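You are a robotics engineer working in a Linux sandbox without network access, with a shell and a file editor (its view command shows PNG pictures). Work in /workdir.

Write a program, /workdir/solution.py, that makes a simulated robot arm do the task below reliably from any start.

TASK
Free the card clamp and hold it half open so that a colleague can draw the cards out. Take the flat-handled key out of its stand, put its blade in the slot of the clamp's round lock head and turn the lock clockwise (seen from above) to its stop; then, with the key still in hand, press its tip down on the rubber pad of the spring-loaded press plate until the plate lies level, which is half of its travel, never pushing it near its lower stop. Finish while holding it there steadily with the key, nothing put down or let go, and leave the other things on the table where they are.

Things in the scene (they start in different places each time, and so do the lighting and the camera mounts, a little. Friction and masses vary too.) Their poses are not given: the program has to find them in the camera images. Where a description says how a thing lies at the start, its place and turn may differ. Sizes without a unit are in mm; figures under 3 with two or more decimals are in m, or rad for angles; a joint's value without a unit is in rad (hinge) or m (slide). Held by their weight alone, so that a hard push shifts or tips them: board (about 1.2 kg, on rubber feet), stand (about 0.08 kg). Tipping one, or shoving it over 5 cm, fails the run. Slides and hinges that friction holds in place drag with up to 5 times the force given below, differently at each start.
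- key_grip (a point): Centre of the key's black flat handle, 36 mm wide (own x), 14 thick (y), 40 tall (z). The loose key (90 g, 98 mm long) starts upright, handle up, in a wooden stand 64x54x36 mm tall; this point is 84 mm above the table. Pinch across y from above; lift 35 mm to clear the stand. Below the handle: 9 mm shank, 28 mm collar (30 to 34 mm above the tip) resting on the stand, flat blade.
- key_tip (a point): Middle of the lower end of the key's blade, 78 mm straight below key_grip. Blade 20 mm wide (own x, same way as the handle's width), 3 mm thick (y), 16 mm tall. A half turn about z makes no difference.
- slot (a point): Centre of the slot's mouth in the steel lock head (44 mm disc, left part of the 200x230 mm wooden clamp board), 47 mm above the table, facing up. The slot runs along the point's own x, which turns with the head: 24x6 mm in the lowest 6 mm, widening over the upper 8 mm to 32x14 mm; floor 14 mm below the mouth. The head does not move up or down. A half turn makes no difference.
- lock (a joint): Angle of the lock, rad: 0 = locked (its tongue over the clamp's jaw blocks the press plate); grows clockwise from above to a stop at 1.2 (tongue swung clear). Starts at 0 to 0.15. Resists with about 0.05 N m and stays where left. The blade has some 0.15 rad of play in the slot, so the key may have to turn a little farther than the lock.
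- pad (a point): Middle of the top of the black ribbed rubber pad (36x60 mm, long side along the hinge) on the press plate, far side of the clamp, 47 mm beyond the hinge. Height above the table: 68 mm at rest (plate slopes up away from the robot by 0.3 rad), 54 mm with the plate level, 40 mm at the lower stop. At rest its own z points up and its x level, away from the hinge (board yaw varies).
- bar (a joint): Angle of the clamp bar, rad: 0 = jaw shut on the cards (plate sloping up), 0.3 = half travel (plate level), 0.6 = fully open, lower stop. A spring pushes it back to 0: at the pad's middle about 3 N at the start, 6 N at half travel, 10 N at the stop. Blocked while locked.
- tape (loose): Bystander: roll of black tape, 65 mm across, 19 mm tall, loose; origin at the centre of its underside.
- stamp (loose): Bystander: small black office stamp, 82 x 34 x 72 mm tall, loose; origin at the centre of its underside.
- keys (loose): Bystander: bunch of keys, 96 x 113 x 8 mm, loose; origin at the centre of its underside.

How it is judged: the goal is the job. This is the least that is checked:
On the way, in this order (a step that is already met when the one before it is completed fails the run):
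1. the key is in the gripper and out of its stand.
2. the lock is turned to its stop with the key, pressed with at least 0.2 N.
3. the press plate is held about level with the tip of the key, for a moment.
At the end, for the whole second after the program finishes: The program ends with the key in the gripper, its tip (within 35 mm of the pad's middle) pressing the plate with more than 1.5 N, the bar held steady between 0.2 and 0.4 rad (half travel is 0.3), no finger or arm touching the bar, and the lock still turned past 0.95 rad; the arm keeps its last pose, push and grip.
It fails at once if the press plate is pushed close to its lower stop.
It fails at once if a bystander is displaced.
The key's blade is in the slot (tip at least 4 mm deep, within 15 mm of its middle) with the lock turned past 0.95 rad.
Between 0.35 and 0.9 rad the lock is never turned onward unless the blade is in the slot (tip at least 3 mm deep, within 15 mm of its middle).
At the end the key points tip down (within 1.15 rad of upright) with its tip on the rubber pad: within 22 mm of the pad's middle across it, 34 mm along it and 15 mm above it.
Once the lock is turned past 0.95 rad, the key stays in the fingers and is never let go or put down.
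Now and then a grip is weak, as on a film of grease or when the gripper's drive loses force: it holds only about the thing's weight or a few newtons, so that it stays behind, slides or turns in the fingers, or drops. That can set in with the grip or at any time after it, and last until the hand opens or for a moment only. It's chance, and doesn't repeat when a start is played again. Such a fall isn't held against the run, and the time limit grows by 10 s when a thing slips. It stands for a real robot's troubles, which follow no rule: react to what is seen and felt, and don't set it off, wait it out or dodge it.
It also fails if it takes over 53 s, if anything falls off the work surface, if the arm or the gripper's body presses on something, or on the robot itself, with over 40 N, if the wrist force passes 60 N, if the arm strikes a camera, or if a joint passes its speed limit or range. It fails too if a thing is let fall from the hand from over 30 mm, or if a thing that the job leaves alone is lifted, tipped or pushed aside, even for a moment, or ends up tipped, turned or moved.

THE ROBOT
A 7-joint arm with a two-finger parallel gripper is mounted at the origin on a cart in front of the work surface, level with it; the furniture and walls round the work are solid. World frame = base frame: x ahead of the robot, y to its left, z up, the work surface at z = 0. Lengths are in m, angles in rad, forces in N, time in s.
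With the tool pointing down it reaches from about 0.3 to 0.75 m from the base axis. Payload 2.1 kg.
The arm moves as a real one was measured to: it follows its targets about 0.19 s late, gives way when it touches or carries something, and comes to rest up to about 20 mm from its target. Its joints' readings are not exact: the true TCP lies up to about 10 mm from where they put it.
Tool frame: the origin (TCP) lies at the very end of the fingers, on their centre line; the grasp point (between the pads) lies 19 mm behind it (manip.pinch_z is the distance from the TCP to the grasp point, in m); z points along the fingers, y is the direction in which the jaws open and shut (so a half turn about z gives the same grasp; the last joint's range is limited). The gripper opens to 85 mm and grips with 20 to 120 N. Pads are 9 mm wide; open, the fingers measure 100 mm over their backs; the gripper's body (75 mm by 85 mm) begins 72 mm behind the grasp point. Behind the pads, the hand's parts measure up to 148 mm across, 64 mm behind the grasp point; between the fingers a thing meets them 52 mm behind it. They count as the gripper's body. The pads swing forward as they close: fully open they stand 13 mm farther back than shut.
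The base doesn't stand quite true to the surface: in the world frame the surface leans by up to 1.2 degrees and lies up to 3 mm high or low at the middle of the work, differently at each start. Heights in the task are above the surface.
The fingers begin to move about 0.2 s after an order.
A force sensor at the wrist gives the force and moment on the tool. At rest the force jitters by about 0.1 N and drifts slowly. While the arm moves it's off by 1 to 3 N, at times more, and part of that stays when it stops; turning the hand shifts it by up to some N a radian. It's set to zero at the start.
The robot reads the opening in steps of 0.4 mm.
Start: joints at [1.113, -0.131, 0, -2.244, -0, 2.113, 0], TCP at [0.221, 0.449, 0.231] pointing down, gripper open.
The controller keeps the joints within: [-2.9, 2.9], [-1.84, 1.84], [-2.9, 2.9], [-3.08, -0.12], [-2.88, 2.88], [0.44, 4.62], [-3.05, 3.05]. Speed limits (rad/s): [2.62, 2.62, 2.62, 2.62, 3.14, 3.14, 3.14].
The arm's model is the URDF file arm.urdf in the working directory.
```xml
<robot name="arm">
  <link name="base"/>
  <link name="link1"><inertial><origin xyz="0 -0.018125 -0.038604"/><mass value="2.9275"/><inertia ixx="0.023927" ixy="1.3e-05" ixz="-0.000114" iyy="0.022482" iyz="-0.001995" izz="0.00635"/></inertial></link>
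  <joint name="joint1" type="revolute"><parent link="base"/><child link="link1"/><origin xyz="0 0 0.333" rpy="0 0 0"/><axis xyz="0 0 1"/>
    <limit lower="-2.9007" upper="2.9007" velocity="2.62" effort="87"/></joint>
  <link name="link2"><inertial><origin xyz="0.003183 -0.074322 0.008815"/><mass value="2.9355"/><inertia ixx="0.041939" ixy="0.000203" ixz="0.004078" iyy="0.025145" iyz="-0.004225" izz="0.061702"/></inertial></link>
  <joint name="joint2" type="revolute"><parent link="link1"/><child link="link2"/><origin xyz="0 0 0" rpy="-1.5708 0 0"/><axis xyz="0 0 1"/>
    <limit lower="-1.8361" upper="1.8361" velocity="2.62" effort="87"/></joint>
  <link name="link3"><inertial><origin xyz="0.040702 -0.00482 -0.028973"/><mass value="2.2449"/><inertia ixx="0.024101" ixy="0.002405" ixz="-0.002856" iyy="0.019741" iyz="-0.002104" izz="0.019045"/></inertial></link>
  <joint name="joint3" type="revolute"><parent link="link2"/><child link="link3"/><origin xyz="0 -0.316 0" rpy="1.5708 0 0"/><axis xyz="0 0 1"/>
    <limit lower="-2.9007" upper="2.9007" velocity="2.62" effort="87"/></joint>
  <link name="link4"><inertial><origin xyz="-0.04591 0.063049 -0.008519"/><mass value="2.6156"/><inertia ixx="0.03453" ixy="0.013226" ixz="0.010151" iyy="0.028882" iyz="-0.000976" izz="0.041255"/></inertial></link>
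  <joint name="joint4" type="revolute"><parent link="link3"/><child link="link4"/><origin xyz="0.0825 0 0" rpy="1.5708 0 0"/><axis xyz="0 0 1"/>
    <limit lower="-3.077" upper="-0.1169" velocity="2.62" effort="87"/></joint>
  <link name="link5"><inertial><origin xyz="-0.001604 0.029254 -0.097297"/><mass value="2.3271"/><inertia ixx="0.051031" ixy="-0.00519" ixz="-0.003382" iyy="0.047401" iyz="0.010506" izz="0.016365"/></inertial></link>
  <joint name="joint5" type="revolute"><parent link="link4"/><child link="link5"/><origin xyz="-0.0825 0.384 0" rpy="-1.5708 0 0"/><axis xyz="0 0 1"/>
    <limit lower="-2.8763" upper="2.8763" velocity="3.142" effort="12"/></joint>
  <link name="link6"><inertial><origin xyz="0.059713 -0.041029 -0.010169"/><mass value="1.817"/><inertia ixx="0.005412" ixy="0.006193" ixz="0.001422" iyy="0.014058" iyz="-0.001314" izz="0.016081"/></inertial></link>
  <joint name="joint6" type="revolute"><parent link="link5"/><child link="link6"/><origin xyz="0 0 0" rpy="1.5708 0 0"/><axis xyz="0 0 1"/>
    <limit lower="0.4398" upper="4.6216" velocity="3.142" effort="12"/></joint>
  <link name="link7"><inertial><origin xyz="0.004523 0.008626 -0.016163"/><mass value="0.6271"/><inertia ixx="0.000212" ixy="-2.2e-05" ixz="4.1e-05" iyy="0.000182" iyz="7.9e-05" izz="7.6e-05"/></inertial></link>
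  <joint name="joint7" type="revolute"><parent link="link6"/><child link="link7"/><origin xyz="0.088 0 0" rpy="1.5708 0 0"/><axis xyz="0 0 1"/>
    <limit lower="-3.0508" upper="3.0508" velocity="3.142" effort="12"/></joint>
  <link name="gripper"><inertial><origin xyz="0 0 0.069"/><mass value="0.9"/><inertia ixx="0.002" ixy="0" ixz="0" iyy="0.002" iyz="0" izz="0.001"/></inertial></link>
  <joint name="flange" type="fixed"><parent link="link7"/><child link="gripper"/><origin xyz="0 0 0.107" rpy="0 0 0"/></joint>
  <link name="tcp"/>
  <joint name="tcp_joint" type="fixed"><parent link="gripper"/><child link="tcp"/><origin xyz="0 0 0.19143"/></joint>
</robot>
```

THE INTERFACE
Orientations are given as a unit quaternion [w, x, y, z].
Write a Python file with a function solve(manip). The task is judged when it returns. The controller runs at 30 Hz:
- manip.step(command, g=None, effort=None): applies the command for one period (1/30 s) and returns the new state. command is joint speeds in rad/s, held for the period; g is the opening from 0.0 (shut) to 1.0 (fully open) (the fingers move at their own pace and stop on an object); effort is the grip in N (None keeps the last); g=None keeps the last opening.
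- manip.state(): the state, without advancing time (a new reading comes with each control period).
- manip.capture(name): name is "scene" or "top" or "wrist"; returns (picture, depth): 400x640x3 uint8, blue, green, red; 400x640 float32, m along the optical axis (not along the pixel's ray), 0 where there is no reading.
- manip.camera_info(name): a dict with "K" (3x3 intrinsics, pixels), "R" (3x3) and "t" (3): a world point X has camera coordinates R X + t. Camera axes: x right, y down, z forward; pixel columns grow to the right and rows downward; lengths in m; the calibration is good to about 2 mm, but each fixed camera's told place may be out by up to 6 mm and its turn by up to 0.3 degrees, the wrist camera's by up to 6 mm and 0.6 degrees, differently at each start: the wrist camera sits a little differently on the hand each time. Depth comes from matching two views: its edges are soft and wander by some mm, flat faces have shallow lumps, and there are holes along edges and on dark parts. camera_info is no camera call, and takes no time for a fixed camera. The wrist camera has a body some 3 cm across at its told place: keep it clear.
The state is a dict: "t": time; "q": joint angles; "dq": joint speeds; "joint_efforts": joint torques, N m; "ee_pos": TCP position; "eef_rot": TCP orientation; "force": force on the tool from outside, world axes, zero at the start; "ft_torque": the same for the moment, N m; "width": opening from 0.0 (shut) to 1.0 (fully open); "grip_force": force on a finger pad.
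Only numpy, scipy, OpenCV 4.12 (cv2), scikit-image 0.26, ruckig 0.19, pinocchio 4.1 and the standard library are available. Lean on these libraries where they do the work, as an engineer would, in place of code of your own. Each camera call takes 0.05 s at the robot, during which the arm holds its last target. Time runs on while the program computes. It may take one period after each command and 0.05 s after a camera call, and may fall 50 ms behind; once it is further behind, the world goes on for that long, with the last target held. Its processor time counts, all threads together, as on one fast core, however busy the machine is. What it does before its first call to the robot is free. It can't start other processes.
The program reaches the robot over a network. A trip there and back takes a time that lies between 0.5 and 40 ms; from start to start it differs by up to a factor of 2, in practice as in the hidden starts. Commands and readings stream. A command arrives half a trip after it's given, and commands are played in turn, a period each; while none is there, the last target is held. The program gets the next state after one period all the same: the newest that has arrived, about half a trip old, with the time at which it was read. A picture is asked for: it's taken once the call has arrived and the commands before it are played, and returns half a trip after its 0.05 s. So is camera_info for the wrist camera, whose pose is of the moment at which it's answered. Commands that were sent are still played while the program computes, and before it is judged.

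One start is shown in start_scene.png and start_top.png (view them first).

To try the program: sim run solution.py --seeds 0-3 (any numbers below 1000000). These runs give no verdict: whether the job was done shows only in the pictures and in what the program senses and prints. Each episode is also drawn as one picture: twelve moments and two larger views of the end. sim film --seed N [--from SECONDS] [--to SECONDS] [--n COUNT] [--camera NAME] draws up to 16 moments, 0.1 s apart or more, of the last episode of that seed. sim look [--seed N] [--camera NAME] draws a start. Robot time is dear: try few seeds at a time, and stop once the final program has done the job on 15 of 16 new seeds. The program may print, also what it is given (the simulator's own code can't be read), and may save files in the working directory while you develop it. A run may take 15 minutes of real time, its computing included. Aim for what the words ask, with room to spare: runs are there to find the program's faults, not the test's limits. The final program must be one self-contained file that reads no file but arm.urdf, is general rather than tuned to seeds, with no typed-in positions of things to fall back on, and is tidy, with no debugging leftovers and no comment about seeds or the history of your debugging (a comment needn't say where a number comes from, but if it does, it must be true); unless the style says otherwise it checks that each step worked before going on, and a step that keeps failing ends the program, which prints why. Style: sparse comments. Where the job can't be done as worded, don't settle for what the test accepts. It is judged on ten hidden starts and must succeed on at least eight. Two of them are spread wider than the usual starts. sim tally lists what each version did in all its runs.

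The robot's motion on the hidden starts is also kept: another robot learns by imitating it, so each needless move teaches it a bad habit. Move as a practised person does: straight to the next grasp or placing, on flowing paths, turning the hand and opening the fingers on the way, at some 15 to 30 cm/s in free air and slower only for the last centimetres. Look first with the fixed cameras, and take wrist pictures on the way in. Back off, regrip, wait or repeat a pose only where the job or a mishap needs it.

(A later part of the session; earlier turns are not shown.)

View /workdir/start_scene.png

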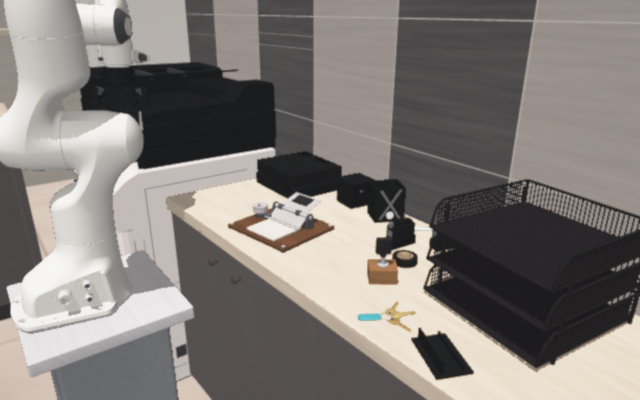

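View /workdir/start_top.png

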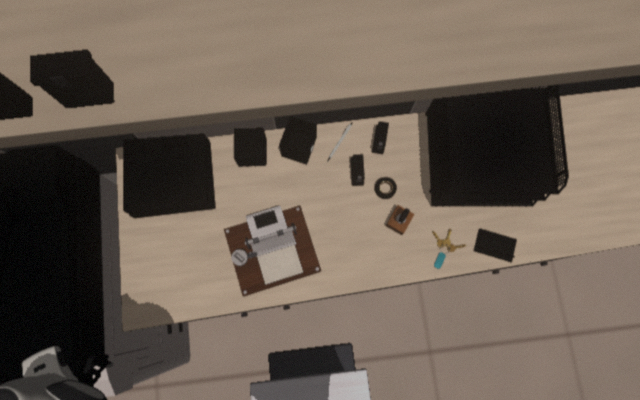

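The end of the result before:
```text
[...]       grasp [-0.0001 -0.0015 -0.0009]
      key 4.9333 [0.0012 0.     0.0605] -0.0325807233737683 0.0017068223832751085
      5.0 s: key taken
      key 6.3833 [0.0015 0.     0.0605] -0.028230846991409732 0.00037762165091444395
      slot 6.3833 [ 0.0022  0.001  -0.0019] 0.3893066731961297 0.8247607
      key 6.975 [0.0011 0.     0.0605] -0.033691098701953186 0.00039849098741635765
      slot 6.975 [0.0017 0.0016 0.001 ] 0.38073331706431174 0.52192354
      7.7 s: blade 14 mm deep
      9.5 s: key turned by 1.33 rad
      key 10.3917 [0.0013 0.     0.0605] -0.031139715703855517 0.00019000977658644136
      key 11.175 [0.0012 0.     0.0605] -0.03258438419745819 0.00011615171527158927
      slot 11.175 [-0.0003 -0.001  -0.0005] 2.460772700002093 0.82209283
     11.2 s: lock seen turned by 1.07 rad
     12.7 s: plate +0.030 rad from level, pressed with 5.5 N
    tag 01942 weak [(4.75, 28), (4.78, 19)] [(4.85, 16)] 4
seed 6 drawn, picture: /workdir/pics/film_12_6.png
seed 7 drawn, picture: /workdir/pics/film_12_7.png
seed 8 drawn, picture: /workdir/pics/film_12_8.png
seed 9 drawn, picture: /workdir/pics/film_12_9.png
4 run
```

```bash
cd /workdir; python dev/show.py 01942 4.2 5.3 1; echo;  python dev/show.py 30455 2.7 15.5 3
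```

```text
4.22 [ 415.2 -278.1   12. ] [-1.  -0.9 -1.8] yaw 0.221 0.224 F [-0.2 -0.4  0.2] T [ 1. -3.  1.] w 46.9 g 0 [ 2.1 -0.6  3.1]
4.25 [ 415.3 -278.1   12.1] [-0.9 -0.9 -1.7] yaw 0.221 0.224 F [-0.3 -0.6 -0.2] T [ 1. -2.  1.] w 46.9 g 0 [ 2.2 -0.5  3.3]
4.28 [ 415.3 -278.1   12.1] [-0.9 -0.9 -1.7] yaw 0.221 0.224 F [-0.5 -0.4 -0.2] T [ 2. -1.  2.] w 43.4 g 0 [ 2.2 -0.5  3.4]
4.32 [ 415.3 -278.1   12.1] [-0.9 -0.9 -1.7] yaw 0.221 0.224 F [-0.4 -0.3 -0.3] T [3. 0. 1.] w 38.4 g 0 [ 2.3 -0.4  3.6]
4.35 [ 415.4 -278.1   12.1] [-0.9 -1.  -1.7] yaw 0.221 0.224 F [-0.4 -0.5 -0.3] T [ 2. -1.  1.] w 33.4 g 0 [ 2.4 -0.3  3.7]
4.38 [ 415.4 -278.2   12.1] [-0.8 -1.  -1.7] yaw 0.221 0.224 F [-0.4 -0.2 -0.2] T [ 2. -0.  1.] w 28.4 g 0 [ 2.5 -0.3  3.9]
4.42 [ 415.5 -278.2   12.2] [-0.8 -1.  -1.6] yaw 0.221 0.224 F [-0.5 -0.2 -0.2] T [1. 0. 0.] w 23.5 g 0 [ 2.5 -0.2  4. ]
4.45 [ 415.5 -278.3   12.3] [-0.7 -1.1 -1.6] yaw 0.221 0.224 F [-0.4 -0.3 -0.2] T [ 3. -1.  1.] w 18.5 g 0 [ 2.6 -0.1  4.1]
4.48 [ 415.6 -278.3   12.3] [-0.6 -1.1 -1.5] yaw 0.221 0.224 F [-1.5 -1.5  5. ] T [-63.  28.  -0.] w 13.5 g 14 [ 2.7 -0.   4.3]
4.52 [ 416.2 -278.6   13. ] [-0.1 -1.5 -0.9] yaw 0.221 0.224 F [-0.2 -0.9 -0.5] T [-9. -9.  1.] w 11.7 g 78 [2.7 0.1 4.4]
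4.55 [ 416.4 -278.7   13.3] [ 0.2 -1.6 -0.6] yaw 0.221 0.224 F [-0.2 -0.2 -0.7] T [ 6. -0.  1.] w 11.7 g 78 [2.7 0.2 4.5]
4.58 [ 416.5 -278.7   13.4] [ 0.2 -1.6 -0.6] yaw 0.221 0.224 F [-0.2 -0.3 -0.8] T [ 6. -0.  1.] w 11.7 g 78 [2.7 0.3 4.5]
4.62 [ 416.5 -278.7   13.4] [ 0.2 -1.6 -1. ] yaw 0.221 0.224 F [-0.5 -0.4 -1.4] T [4. 3. 1.] w 11.7 g 78 [2.7 0.4 4.6]
4.65 [ 416.5 -278.7   13.4] [ 0.2 -1.6 -1.6] yaw 0.221 0.224 F [-0.2 -0.4 -1. ] T [5. 1. 1.] w 11.7 g 78 [2.7 0.5 4.6]
4.68 [ 416.5 -278.8   13.4] [ 0.3 -1.6 -2.7] yaw 0.221 0.224 F [-0.5 -0.5 -1.4] T [4. 4. 1.] w 11.7 g 79 [2.7 0.6 4.6]
4.72 [ 416.6 -278.8   13.7] [ 0.4 -1.7 -4.2] yaw 0.221 0.224 F [-0.3 -0.5 -1.8] T [6. 4. 1.] w 11.7 g 79 [2.7 0.7 4.7]
4.75 [ 417.  -279.1   14.3] [ 0.7 -1.9 -5.9] yaw 0.221 0.224 F [-0.3 -0.4 -1.9] T [11.  6.  1.] w 13.1 g 28 [2.7 0.8 4.8]
4.78 [ 417.3 -279.3   15.4] [ 1.1 -2.1 -7.9] yaw 0.221 0.224 F [-0.5 -0.7 -2. ] T [1. 8. 1.] w 13.5 g 19 [2.6 0.9 4.9]
4.82 [ 417.6 -279.5   17.1] [ 1.4 -2.3 -9.8] yaw 0.221 0.224 F [-0.2 -0.3 -2.4] T [6. 1. 1.] w 13.5 g 17 [2.6 0.9 5. ]
4.85 [ 417.7 -279.5   19.5] [  1.5  -2.3 -11.6] yaw 0.221 0.224 F [-0.4 -0.2 -2.8] T [6. 3. 1.] w 13.5 g 16 [2.6 1.  5.1]
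4.88 [ 417.7 -279.5   22.8] [  1.5  -2.3 -12.8] yaw 0.221 0.224 F [-0.5 -0.2 -2.1] T [4. 4. 1.] w 11.4 g 82 [2.5 1.1 5.2]
4.97 [ 419.  -279.2   32.9] [ 1.7 -2.3 -6.2] yaw 0.221 0.224 F [-0.4 -0.7 -1.7] T [3. 5. 0.] w 11.4 g 82 [2.5 1.1 5.2]
5.00 [ 419.3 -279.3   38.3] [ 1.9 -2.4 -5.8] yaw 0.221 0.224 F [-0.3 -0.6 -1.3] T [4. 2. 1.] w 11.4 g 82 [2.5 1.1 5.2]
5.03 [ 419.7 -279.6   43.5] [ 2.3 -2.6 -5.5] yaw 0.221 0.224 F [ 0.1 -1.  -1.2] T [1. 1. 1.] w 11.4 g 82 [2.5 1.1 5.2]
5.07 [ 420.  -279.7   48.5] [ 2.6 -2.8 -5.5] yaw 0.221 0.224 F [-0.2 -0.3 -0.8] T [ 1. -0.  1.] w 11.4 g 82 [2.5 1.1 5.2]
5.10 [ 420.  -279.7   53.1] [ 2.6 -2.9 -5.9] yaw 0.221 0.224 F [-0.1 -0.4 -0.5] T [2. 1. 1.] w 11.4 g 82 [2.5 1.1 5.1]
5.13 [ 419.9 -279.6   57.4] [ 2.4 -3.2 -6.6] yaw 0.221 0.224 F [-0.7 -0.6 -0.6] T [1. 1. 2.] w 11.4 g 82 [2.4 1.2 4.9]
5.17 [ 419.7 -279.4   61.4] [ 2.  -3.6 -7.6] yaw 0.221 0.224 F [-0.6 -0.8 -0.8] T [1. 2. 2.] w 11.4 g 82 [2.4 1.2 4.9]
5.20 [ 419.5 -279.    65.3] [ 1.6 -4.3 -8.6] yaw 0.221 0.224 F [-0.9 -0.9 -0.9] T [-2.  5.  1.] w 11.4 g 82 [2.3 1.3 4.8]
5.23 [ 419.5 -278.3   69.2] [ 1.1 -5.2 -9.5] yaw 0.221 0.224 F [-0.5 -1.2 -1.5] T [-4.  6. -0.] w 11.4 g 82 [2.3 1.3 4.8]
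5.27 [ 419.7 -277.2   73.1] [  0.6  -6.4 -10.1] yaw 0.222 0.224 F [-0.7 -1.8 -1.7] T [-6.  6.  2.] w 11.4 g 82 [2.3 1.4 4.8]
5.30 [ 420.1 -275.5   77.2] [  0.2  -7.7 -10.3] yaw 0.222 0.225 F [-0.3 -1.6 -2. ] T [-7.  7.  1.] w 11.4 g 82 [2.3 1.4 4.8]

2.70 [460.9 -98.2 107.5] [-10.4  18.6  -0.9] yaw -0.024 0.007 F [ 0.3 -0.  -0.2] T [-0. -4.  3.] w 56.9 g 0 [ 1.  -1.   1.4]
2.80 [ 472.1 -123.9  104.8] [-10.4  18.3  -0.9] yaw -0.075 -0.040 F [ 0.1 -1.2  0.2] T [ 1. -3.  3.] w 46.9 g 0 [ 1.1 -1.   1.5]
2.90 [ 484.  -149.9  102.1] [-9.9 17.8 -0.8] yaw -0.126 -0.086 F [-0.2 -0.8 -0.8] T [ 1. -3.  3.] w 46.9 g 0 [ 1.2 -1.1  1.6]
3.00 [ 496.8 -176.1   99.5] [-7.8 15.6 -0.7] yaw -0.175 -0.137 F [ 0.2 -1.1 -0.4] T [-1. -3.  2.] w 46.9 g 0 [ 1.2 -1.1  1.6]
3.15 [ 514.2 -211.5   95.7] [ 0.7  0.4 -2.3] yaw -0.215 -0.206 F [ 0.8 -0.7  0.4] T [-9. -8.  3.] w 46.9 g 0 [ 1.2 -1.1  1.7]
3.25 [ 521.1 -226.3   93.6] [ 1.   0.8 -1.7] yaw -0.243 -0.232 F [ 0.6 -1.8  0.2] T [-10.  -8.   4.] w 46.9 g 0 [ 1.2 -1.1  1.7]
3.35 [ 524.9 -234.2   91.2] [0.4 3.9 1.8] yaw -0.257 -0.247 F [ 0.8 -0.5  0.9] T [ 0. -5.  3.] w 46.9 g 0 [ 0.8 -0.5  2. ]
3.45 [ 525.7 -240.3   85.7] [-0.9  3.6  6. ] yaw -0.262 -0.257 F [ 0.8 -1.   1.3] T [-3. -7.  4.] w 46.9 g 0 [ 0.6 -0.3  2.2]
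3.55 [ 524.5 -244.3   76.2] [-2.4  0.8  7.5] yaw -0.262 -0.264 F [ 0.1 -1.9 -0.4] T [-3. -0.  4.] w 46.9 g 0 [ 0.7 -0.4  2.3]
3.71 [ 525.8 -246.6   59.6] [-0.9 -1.7  2.2] yaw -0.259 -0.266 F [ 0.3 -0.8 -0.4] T [ 1. -5.  2.] w 46.9 g 0 [ 0.7 -0.4  2.3]
3.81 [ 525.5 -246.5   51. ] [-0.2 -2.2  5.5] yaw -0.245 -0.262 F [ 0.6 -1.1  0.4] T [ 1. -6.  4.] w 46.9 g 0 [ 0.7 -0.3  2.5]
3.91 [ 524.4 -246.    41.4] [-0.5 -2.1  7.6] yaw -0.235 -0.245 F [ 0.3 -0.4  0.1] T [ 1. -4.  4.] w 46.9 g 0 [ 0.8 -0.1  2.7]
4.01 [ 523.2 -245.6   30.7] [-1.7 -1.7  6.8] yaw -0.235 -0.235 F [ 0.2 -0.8 -0.2] T [ 1. -1.  3.] w 46.9 g 0 [0.9 0.1 2.7]
4.11 [ 523.  -245.5   20.9] [-2.  -1.6  3. ] yaw -0.235 -0.234 F [-0.  -1.2 -0.6] T [ 1. -2.  3.] w 46.9 g 0 [1.2 0.4 2.6]
4.21 [ 523.3 -245.7   15.3] [-1.7 -1.8 -0.9] yaw -0.235 -0.234 F [ 0.5 -1.  -0.5] T [-0. -5.  3.] w 46.9 g 0 [1.7 0.7 2.9]
4.31 [ 523.5 -245.7   14.6] [-1.5 -1.8 -1.5] yaw -0.235 -0.234 F [ 0.3 -0.8  0.3] T [ 1. -2.  4.] w 46.9 g 0 [2.  1.1 3.3]
4.41 [ 523.7 -245.6   14.7] [-1.3 -1.7 -1.4] yaw -0.235 -0.235 F [ 0.4 -0.9 -0.1] T [ 0. -3.  3.] w 38.4 g 0 [2.4 1.5 3.6]
4.51 [ 524.  -245.3   14.8] [-1.  -1.4 -1.3] yaw -0.235 -0.235 F [ 0.3 -1.   0.1] T [ 0. -3.  5.] w 23.5 g 0 [2.6 1.9 4. ]
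4.61 [ 524.7 -245.    15.3] [-0.2 -1.1 -0.8] yaw -0.235 -0.235 F [ 0.7 -1.1 -0.3] T [  0. -12.   3.] w 11.7 g 78 [2.8 2.2 4.3]
4.71 [ 525.1 -244.9   15.5] [ 0.1 -1.  -1.1] yaw -0.235 -0.235 F [ 0.1 -0.9 -1. ] T [ 1. -1.  4.] w 11.7 g 78 [2.8 2.4 4.5]
4.81 [ 525.2 -245.    15.7] [ 0.3 -1.  -4.4] yaw -0.235 -0.235 F [ 0.4 -1.  -1.5] T [ 1. -2.  4.] w 11.7 g 78 [2.8 2.6 4.6]
4.91 [ 526.7 -245.6   19.1] [  1.7  -1.7 -10. ] yaw -0.235 -0.235 F [ 0.5 -0.6 -2.4] T [1. 2. 3.] w 13.1 g 30 [2.7 2.7 4.9]
5.06 [ 528.4 -246.1   37.8] [ 2.8 -2.  -5.1] yaw -0.235 -0.235 F [ 0.3 -0.7 -1.1] T [4. 5. 3.] w 13.1 g 30 [2.6 2.8 5.2]
5.16 [ 529.1 -246.3   52.2] [ 3.5 -2.2  2.3] yaw -0.235 -0.235 F [ 0.7 -0.9  1.2] T [-0. -4.  3.] w 13.1 g 30 [2.6 2.8 5.2]
5.26 [ 528.7 -246.    56. ] [ 3.1 -1.9  5.5] yaw -0.235 -0.235 F [ 0.6 -1.  -0.3] T [-2. -7.  3.] w 13.1 g 30 [2.4 3.  3.6]
5.36 [ 527.4 -245.3   53.1] [ 1.8 -1.2  4.7] yaw -0.235 -0.235 F [ 0.6 -0.7 -0.8] T [ 0. -1.  3.] w 13.1 g 30 [2.4 3.  2.5]
5.46 [ 525.3 -244.2   47.2] [-0.3 -0.2  4. ] yaw -0.235 -0.235 F [ 0.5 -1.   0. ] T [ 1. -0.  3.] w 13.1 g 30 [2.4 3.  2.1]
5.56 [ 527.5 -245.    41.9] [ 1.9 -0.9  4.7] yaw -0.235 -0.234 F [ 2.2 -0.9  7.5] T [ 31. -48.   1.] w 13.1 g 30 [2.4 3.  2.2]
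5.66 [ 527.3 -244.4   37.5] [ 1.7 -0.3  6.3] yaw -0.235 -0.233 F [ 0.9 -0.7  0. ] T [-1. -9.  4.] w 13.1 g 25 [2.4 3.  1.9]
5.76 [ 525.7 -243.7   29.5] [0.1 0.4 4.4] yaw -0.235 -0.233 F [-0.2 -0.6 -0.4] T [-0. -6.  2.] w 13.1 g 25 [2.4 3.  1.6]
5.86 [ 524.7 -243.3   20.9] [-0.9  0.8  1.4] yaw -0.235 -0.233 F [ 0.3 -0.9 -1.2] T [-2. -8.  4.] w 13.1 g 25 [2.4 3.  1.7]
5.96 [ 524.6 -243.3   14.3] [-1.   0.7 -2.2] yaw -0.235 -0.233 F [-0.4 -0.2  7.8] T [25. 28.  5.] w 13.1 g 31 [2.4 3.  2.4]
6.06 [ 525.7 -243.7   15.1] [ 0.1  0.4 -1. ] yaw -0.235 -0.233 F [ 0.2 -0.5 -0.1] T [ 6. -0.  4.] w 13.1 g 27 [2.4 3.  3.1]
6.16 [ 525.8 -243.7   15.3] [ 0.2  0.4 -0.8] yaw -0.235 -0.233 F [ 0.3 -0.6 -0.9] T [ 2. -1.  3.] w 13.1 g 29 [2.4 3.  3.3]
6.26 [ 525.8 -243.7   15.3] [ 0.2  0.4 -0.8] yaw -0.235 -0.233 F [ 0.4 -0.7  0.1] T [ 1. -4.  3.] w 24.9 g 0 [2.4 3.  3.5]
6.36 [ 525.2 -243.5   14.1] [ 0.2  0.4 -1.3] yaw -0.235 -0.233 F [ 0.5 -0.7  0.1] T [ 0. -4.  3.] w 25.6 g 0 [2.3 2.9 3.7]
6.46 [ 525.3 -243.6   14.3] [ 0.3  0.3 -1.8] yaw -0.235 -0.233 F [ 0.4 -0.9 -0.2] T [ 1. -4.  3.] w 25.6 g 0 [2.3 2.8 4. ]
6.56 [ 525.7 -243.8   15.2] [ 0.8  0.1 -0.9] yaw -0.235 -0.233 F [ 0.2 -0.8  0. ] T [ 2. -4.  3.] w 25.6 g 0 [2.2 2.7 4.3]
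6.66 [ 525.8 -243.7   15.3] [ 0.9  0.2 -0.8] yaw -0.235 -0.234 F [ 0.3 -0.8 -0.1] T [ 1. -4.  2.] w 22.0 g 0 [2.  2.6 4.5]
6.76 [ 526.2 -243.8   15.9] [ 1.3  0.1 -0.2] yaw -0.235 -0.234 F [ 0.6 -0.9 -0.6] T [-1. -1.  3.] w 11.7 g 78 [1.8 2.6 4.7]
6.86 [ 526.3 -243.9   16.1] [ 1.4  0.  -1.2] yaw -0.235 -0.234 F [ 0.4 -0.9 -1. ] T [ 0. -3.  2.] w 11.7 g 78 [1.5 2.5 4.7]
6.96 [ 526.7 -244.1   16.9] [ 1.8 -0.2 -5.5] yaw -0.235 -0.234 F [ 0.4 -0.8 -1.4] T [ 0. -3.  3.] w 11.7 g 78 [1.2 2.5 4.8]
7.06 [ 527.4 -244.3   21.9] [  2.4  -0.4 -11.4] yaw -0.235 -0.234 F [ 0.  -0.6 -1.9] T [2. 1. 3.] w 11.7 g 78 [1.  2.5 5. ]
7.21 [ 526.6 -244.    42.8] [ 2.5 -0.3 -5.7] yaw -0.235 -0.234 F [ 0.7 -1.1 -1.2] T [1. 4. 4.] w 11.7 g 78 [0.9 2.5 5.1]
7.31 [ 527.1 -244.1   57.7] [ 3.1 -0.5 -5.8] yaw -0.235 -0.234 F [ 0.4 -0.6 -0.1] T [-1. -3.  3.] w 11.7 g 79 [0.9 2.5 5. ]
7.41 [ 526.6 -243.7   70. ] [ 2.6 -2.3 -8.5] yaw -0.230 -0.234 F [ 0.5 -0.9 -0.3] T [-1. -2.  4.] w 11.7 g 79 [0.7 2.5 4.8]
7.51 [ 526.  -241.4   81.8] [  2.4  -7.2 -10.2] yaw -0.215 -0.231 F [ 0.1 -2.4 -1.3] T [-12.   0.   3.] w 11.7 g 79 [0.6 2.6 4.7]
7.61 [ 526.9 -232.7   94.1] [  4.  -12.4  -7.2] yaw -0.185 -0.212 F [-0.  -2.8 -0.8] T [-14.   2.   2.] w 11.7 g 79 [0.4 2.7 4.8]
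7.71 [ 529.3 -215.9  103.8] [  7.4 -16.4  -1.1] yaw -0.141 -0.175 F [ 0.7 -2.   0.8] T [-15.  -4.   3.] w 11.7 g 79 [0.3 2.8 4.9]
7.81 [ 528.5 -190.7  107. ] [  7.9 -17.    1.7] yaw -0.086 -0.123 F [ 0.8 -1.6 -0.1] T [-9. -7.  3.] w 11.7 g 79 [0.  2.9 4.9]
7.91 [ 523.4 -160.6  105.8] [  4.1 -14.8   0.9] yaw -0.027 -0.063 F [ 0.1 -1.  -0.7] T [-1.  0.  4.] w 11.7 g 79 [-0.1  2.8  4.8]
8.01 [ 519.4 -131.6  104.5] [  1.5 -13.7  -0.2] yaw 0.032 -0.003 F [ 0.3 -0.8 -1.7] T [1. 0. 3.] w 11.7 g 79 [-0.2  2.7  4.8]
8.11 [ 517.  -104.5  103.9] [  0.5 -14.7  -0.4] yaw 0.091 0.056 F [ 0.1 -1.  -0.9] T [-1. -1.  4.] w 11.7 g 79 [-0.2  2.6  4.8]
8.21 [515.4 -77.9 103.7] [  0.2 -16.   -0.3] yaw 0.150 0.115 F [ 0.6 -1.1 -0.8] T [-2. -1.  2.] w 11.7 g 79 [-0.2  2.5  4.8]
8.31 [514.  -50.7 103.6] [  0.2 -16.7  -0.1] yaw 0.210 0.174 F [ 0.3 -1.4 -1. ] T [-2. -2.  3.] w 11.7 g 79 [-0.2  2.4  4.8]
8.41 [512.6 -22.7 103.3] [  0.2 -16.8  -0. ] yaw 0.269 0.233 F [ 0.2 -0.3 -1. ] T [-2. -2.  3.] w 11.7 g 79 [-0.2  2.4  4.9]
8.51 [511.2   5.4 102.9] [  0.1 -16.6  -0.2] yaw 0.328 0.292 F [ 0.2  0.  -0.9] T [-1. -1.  3.] w 11.7 g 79 [-0.1  2.3  4.9]
8.61 [509.6  33.3 102.4] [ -0.1 -16.7  -0.3] yaw 0.387 0.351 F [ 0.1 -0.6 -1.5] T [ 1. -4.  1.] w 11.7 g 79 [-0.1  2.2  4.9]
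8.71 [507.   60.8 102.3] [ -1.3 -17.1  -0.1] yaw 0.447 0.410 F [ 0.5 -0.5  0.7] T [-1. -4.  2.] w 11.7 g 79 [-0.1  2.2  4.9]
8.81 [503.8  88.1 101.9] [ -3.2 -17.4  -0.2] yaw 0.505 0.469 F [ 0.2 -0.6 -0.9] T [-2.  3.  2.] w 11.7 g 79 [-0.   2.2  4.9]
8.97 [502.3 129.4 101. ] [-3.6 -0.9 -0.8] yaw 0.557 0.557 F [ 0.6  1.2 -0.9] T [12.  1.  2.] w 11.7 g 79 [0.1 2.1 4.9]
9.07 [502.7 147.  100.2] [-2.4 -2.6 -0.3] yaw 0.592 0.590 F [ 0.4  1.2 -0.5] T [15.  1.  2.] w 11.7 g 79 [0.1 2.1 4.9]
9.17 [503.  155.6  98.2] [-2.  -7.4  2.4] yaw 0.593 0.605 F [ 0.  -0.1  0.1] T [ 2. -2. -0.] w 11.7 g 79 [0.2 1.6 5. ]
9.27 [503. 162.  93.] [-2.5 -8.6  4.2] yaw 0.568 0.601 F [ 0.4 -0.6 -0.9] T [-2. -1.  2.] w 11.7 g 79 [0.4 1.8 5.1]
9.37 [503.6 168.2  85.5] [-2.5 -5.5  4.4] yaw 0.536 0.566 F [ 0.9 -0.3 -1.1] T [ 0. -0.  1.] w 11.7 g 79 [0.7 2.4 5.2]
9.52 [505.1 175.8  74.5] [-1.5  1.   0.5] yaw 0.518 0.519 F [ 0.2 -0.1 -1.4] T [ 2. -1.  1.] w 11.7 g 79 [0.9 2.7 5.3]
9.62 [505.9 178.   69.8] [-1.5  3.2  0.3] yaw 0.511 0.511 F [ 0.2  0.5 -1.2] T [7. 2. 2.] w 11.7 g 79 [0.9 2.7 5.3]
9.72 [506.9 177.5  68. ] [-1.4  2.9  2.5] yaw 0.506 0.510 F [ 0.2 -0.2 -0.9] T [1. 0. 1.] w 11.7 g 79 [1.  2.1 5.7]
9.82 [508.1 176.4  65.9] [-0.2  1.7  4.9] yaw 0.506 0.507 F [ 0.4 -0.3 -0.3] T [-1. -2.  1.] w 11.7 g 79 [1.1 1.6 5.6]
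9.92 [508.4 175.2  61.7] [0.1 0.6 5.2] yaw 0.506 0.505 F [ 0.1 -0.1 -0.4] T [-1. -1.  1.] w 11.7 g 79 [1.1 1.3 5.1]
10.02 [507.9 174.7  56.1] [-0.4  0.1  4.1] yaw 0.506 0.504 F [ 0.2  0.1 -0.8] T [2. 1. 1.] w 11.7 g 79 [1.1 1.3 4.7]
10.12 [507.4 174.5  50.4] [-0.9 -0.2  2.9] yaw 0.506 0.504 F [ 0.1 -0.2 -0.6] T [-0.  1.  1.] w 11.7 g 79 [1.3 1.3 4.6]
10.22 [507.4 174.5  45.2] [-0.9 -0.2  1.9] yaw 0.506 0.504 F [-0.3 -0.8  2.7] T [-4. 13.  1.] w 11.7 g 79 [1.5 1.3 4.7]
10.32 [509.2 175.1  45.2] [0.9 0.4 1.8] yaw 0.503 0.504 F [-1.   0.1  2.8] T [15. 41.  1.] w 11.7 g 79 [1.5 1.3 4.7]
10.42 [509.2 175.1  45.2] [0.9 0.4 1.8] yaw 0.479 0.503 F [-0.8  0.2  2.8] T [23. 34.  1.] w 11.7 g 79 [1.5 1.3 4.7]
10.52 [509.2 175.1  45.2] [0.9 0.5 1.8] yaw 0.422 0.478 F [-0.5  1.3  2.7] T [48. 36.  3.] w 11.7 g 79 [1.5 1.3 4.7]
10.62 [509.1 175.4  45.2] [0.8 0.8 1.7] yaw 0.331 0.413 F [-0.7  1.6  2.7] T [83. 43.  5.] w 11.7 g 79 [1.5 1.3 4.7]
10.72 [508.8 176.2  45.2] [0.5 1.5 1.6] yaw 0.211 0.310 F [0.1 1.1 1.8] T [69. 24. 10.] w 11.7 g 79 [1.5 1.3 4.7]
10.82 [508.8 176.4  45.2] [0.5 1.8 1.5] yaw 0.081 0.184 F [ 0.8 -1.1  1.8] T [-12.  -6.  25.] w 11.7 g 79 [1.5 1.3 4.7]
10.92 [508.8 176.3  45.2] [0.5 1.6 1.4] yaw -0.049 0.050 F [ 0.3 -1.5  2.2] T [-28.  -7.  26.] w 11.7 g 79 [1.5 1.3 4.7]
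11.02 [509.  176.1  45.2] [0.7 1.4 1.3] yaw -0.179 -0.082 F [-0.2 -1.8  2.5] T [-43.   3.  25.] w 11.7 g 79 [1.5 1.3 4.7]
11.12 [509.1 175.9  45.2] [0.8 1.2 1.2] yaw -0.306 -0.213 F [-0.2 -2.5  2.9] T [-56.  19.  27.] w 11.7 g 79 [1.5 1.3 4.7]
11.22 [509.2 175.7  45.2] [0.9 1.  1.1] yaw -0.416 -0.341 F [-0.6 -3.3  3.4] T [-76.  44.  28.] w 11.7 g 79 [1.5 1.3 4.7]
11.32 [509.3 175.6  45.2] [1.  0.9 1. ] yaw -0.493 -0.446 F [-2.  -3.8  3.5] T [-96.  69.  28.] w 11.7 g 80 [1.5 1.3 4.7]
11.42 [509.3 175.5  45.2] [1.  0.8 1. ] yaw -0.549 -0.515 F [-2.2 -3.8  4.2] T [-103.   79.   29.] w 11.7 g 80 [1.5 1.3 4.7]
11.52 [509.3 175.4  45.2] [1.  0.7 0.9] yaw -0.598 -0.564 F [-2.  -3.9  4.7] T [-105.   82.   28.] w 11.7 g 80 [1.5 1.3 4.7]
11.62 [509.2 175.3  45.2] [0.9 0.6 1. ] yaw -0.643 -0.609 F [-2.2 -4.1  4.5] T [-108.   82.   29.] w 11.7 g 80 [1.5 1.3 4.7]
11.72 [509.2 175.2  45.2] [0.9 0.6 1. ] yaw -0.688 -0.652 F [-1.9 -4.1  4.7] T [-108.   84.   29.] w 11.7 g 80 [1.5 1.3 4.7]
11.82 [509.1 175.2  45.2] [0.8 0.5 0.9] yaw -0.733 -0.696 F [-2.2 -4.3  4.6] T [-110.   83.   29.] w 11.7 g 80 [1.5 1.3 4.7]
11.92 [509.1 175.1  45.2] [0.8 0.4 0.9] yaw -0.778 -0.740 F [-2.1 -4.4  4.7] T [-111.   82.   29.] w 11.7 g 80 [1.5 1.3 4.7]
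12.02 [509.  175.1  45.2] [0.7 0.4 0.9] yaw -0.823 -0.785 F [-2.5 -4.4  4.7] T [-112.   81.   29.] w 11.7 g 80 [1.5 1.3 4.7]
12.12 [509.  175.   45.2] [0.7 0.3 0.9] yaw -0.868 -0.830 F [-2.4 -4.5  4.5] T [-108.   76.   32.] w 11.7 g 80 [1.5 1.3 4.7]
12.22 [509.  175.   45.2] [0.7 0.3 0.9] yaw -0.898 -0.873 F [-2.3 -4.4  4.5] T [-114.   77.   50.] w 11.7 g 80 [1.5 1.3 4.7]
12.32 [509.  174.8  45.2] [0.7 0.1 0.9] yaw -0.890 -0.895 F [-2.1 -3.8  4.1] T [-89.  73.  54.] w 11.7 g 81 [1.5 1.3 4.7]
12.42 [509.  174.7  45.2] [0.7 0.1 0.9] yaw -0.858 -0.887 F [-2.4 -3.4  4.1] T [-73.  78.  47.] w 11.7 g 80 [1.5 1.3 4.7]
12.52 [509.  174.7  45.2] [0.7 0.  0.9] yaw -0.803 -0.850 F [-1.8 -3.1  3.4] T [-64.  69.  29.] w 11.7 g 80 [1.5 1.3 4.7]
12.62 [509.  174.7  45.2] [0.7 0.  0.9] yaw -0.748 -0.793 F [-0.8 -3.5  3.3] T [-59.  41.  13.] w 11.7 g 79 [1.5 1.3 4.7]
12.72 [509.  174.7  45.2] [ 0.7 -0.  -0.2] yaw -0.710 -0.739 F [-0.5 -1.9  1.5] T [-29.   5.   6.] w 11.7 g 79 [1.5 1.3 4.7]
12.82 [509.3 174.8  45.9] [ 1.   0.1 -4.7] yaw -0.699 -0.707 F [-0.2 -1.3 -1.5] T [-7.  0.  5.] w 11.7 g 79 [1.5 1.3 4.7]
12.92 [509.7 174.9  49.9] [  1.4   0.2 -10.7] yaw -0.699 -0.702 F [-0.6 -2.  -2.1] T [-28.  15.   5.] w 11.7 g 79 [1.5 1.3 4.7]
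13.07 [511.6 175.9  67. ] [ 3.5  1.1 -5.9] yaw -0.699 -0.702 F [ 0.9 -1.7 -1.5] T [ 0. -4.  5.] w 11.7 g 79 [1.5 1.3 4.7]
13.17 [512.8 176.4  79.9] [ 4.   2.5 -4.5] yaw -0.699 -0.702 F [ 0.8 -0.8 -0.5] T [-1. -7.  4.] w 11.7 g 79 [1.5 1.3 4.7]
13.27 [512.4 176.2  89. ] [ 0.3  6.3 -3.3] yaw -0.699 -0.702 F [-0.4 -1.  -0.5] T [ 3. -0.  5.] w 11.7 g 79 [1.  1.2 4.3]
13.37 [514.1 172.8  93.6] [-5.4 12.  -1.6] yaw -0.699 -0.708 F [-0.7 -0.1 -0.4] T [14.  4.  4.] w 11.7 g 79 [0.9 0.8 4.3]
13.47 [520.3 161.8  94.4] [-10.3  14.9  -1.1] yaw -0.699 -0.711 F [-1.2 -0.3 -0.7] T [10.  6.  3.] w 11.7 g 79 [0.9 0.5 4.3]
13.57 [532.7 144.9  93.6] [-11.3  14.5  -1.9] yaw -0.699 -0.711 F [-0.4 -1.  -0.9] T [ 2. -1.  5.] w 11.7 g 79 [1.1 0.3 4.3]
13.67 [548.  126.1  93.1] [-9.7 12.7 -2.4] yaw -0.699 -0.709 F [ 0.6 -1.6 -1.4] T [-3. -6.  4.] w 11.7 g 79 [1.1 0.3 4.4]
13.77 [562.9 108.5  93.2] [-7.3 10.4 -2.4] yaw -0.699 -0.707 F [ 0.9 -1.6 -0.3] T [-5. -8.  4.] w 11.7 g 79 [1.1 0.2 4.6]
13.93 [580.8  88.2  93.6] [ 1.1  2.1 -1.6] yaw -0.699 -0.705 F [ 1.  -2.7 -1.3] T [-13. -16.   6.] w 11.7 g 79 [1.1 0.2 4.6]
14.03 [585.8  83.5  93.1] [0.4 5.1 0.1] yaw -0.699 -0.704 F [ 0.6 -1.4 -0.8] T [-2. -8.  5.] w 11.7 g 79 [0.7 0.5 4.7]
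14.12 [587.2  80.8  91. ] [-0.7  6.1  2.2] yaw -0.699 -0.702 F [ 0.5 -1.1 -0.3] T [ 0. -9.  4.] w 11.7 g 79 [0.2 0.2 5. ]
14.22 [585.9  77.9  86.9] [-2.5  3.8  2.2] yaw -0.699 -0.701 F [ 0.2 -1.5 -1.1] T [-1. -5.  4.] w 11.7 g 79 [ 0.3 -0.7  5.1]
14.32 [586.   75.6  83.6] [-2.8  1.5  2.4] yaw -0.699 -0.702 F [ 0.  -0.7 -0.8] T [ 1. -5.  4.] w 11.7 g 79 [ 0.8 -1.3  5.2]
14.43 [587.5  73.8  80.8] [-1.5 -0.3  3.1] yaw -0.699 -0.704 F [-0.8 -0.3  1.8] T [41. 22.  4.] w 11.7 g 79 [ 0.9 -1.4  5.1]
14.53 [588.4  73.8  77.9] [-1.  -0.3  3.7] yaw -0.699 -0.704 F [-0.1 -0.1  2.8] T [37.  3.  5.] w 11.7 g 79 [ 0.9 -1.4  4.9]
14.62 [589.5  73.9  74.5] [-0.2 -0.1  3.8] yaw -0.699 -0.704 F [ 0.2 -0.3  2.9] T [35. -6.  4.] w 11.7 g 79 [ 0.9 -1.4  4.5]
14.72 [590.5  74.1  70.6] [ 0.6 -0.   2.8] yaw -0.699 -0.704 F [ 0.4 -0.3  4. ] T [ 34. -10.   4.] w 11.7 g 79 [ 0.9 -1.4  4.2]
14.82 [591.3  74.1  67.4] [1.3 0.1 0.2] yaw -0.699 -0.704 F [ 0.1 -0.3  3.6] T [35. -7.  5.] w 11.7 g 79 [ 0.9 -1.4  4. ]
14.93 [591.4  74.2  66.7] [ 1.4  0.1 -0.5] yaw -0.699 -0.704 F [ 0.  -0.3  4.5] T [31.  2.  4.] w 11.7 g 79 [ 0.9 -1.4  4.1]
15.03 [591.4  74.2  66.7] [ 1.4  0.1 -0.5] yaw -0.699 -0.704 F [ 0.1 -0.3  4.3] T [36. -6.  5.] w 11.7 g 79 [ 0.9 -1.4  4.3]
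15.12 [591.4  74.2  66.7] [ 1.4  0.1 -0.5] yaw -0.699 -0.704 F [ 0.3 -0.1  4.2] T [35. -5.  4.] w 11.7 g 79 [ 0.9 -1.4  4.4]
15.22 [591.4  74.1  66.7] [ 1.4  0.1 -0.5] yaw -0.699 -0.704 F [ 0.2 -0.1  4.3] T [33. -3.  4.] w 11.7 g 79 [ 0.9 -1.4  4.4]
```

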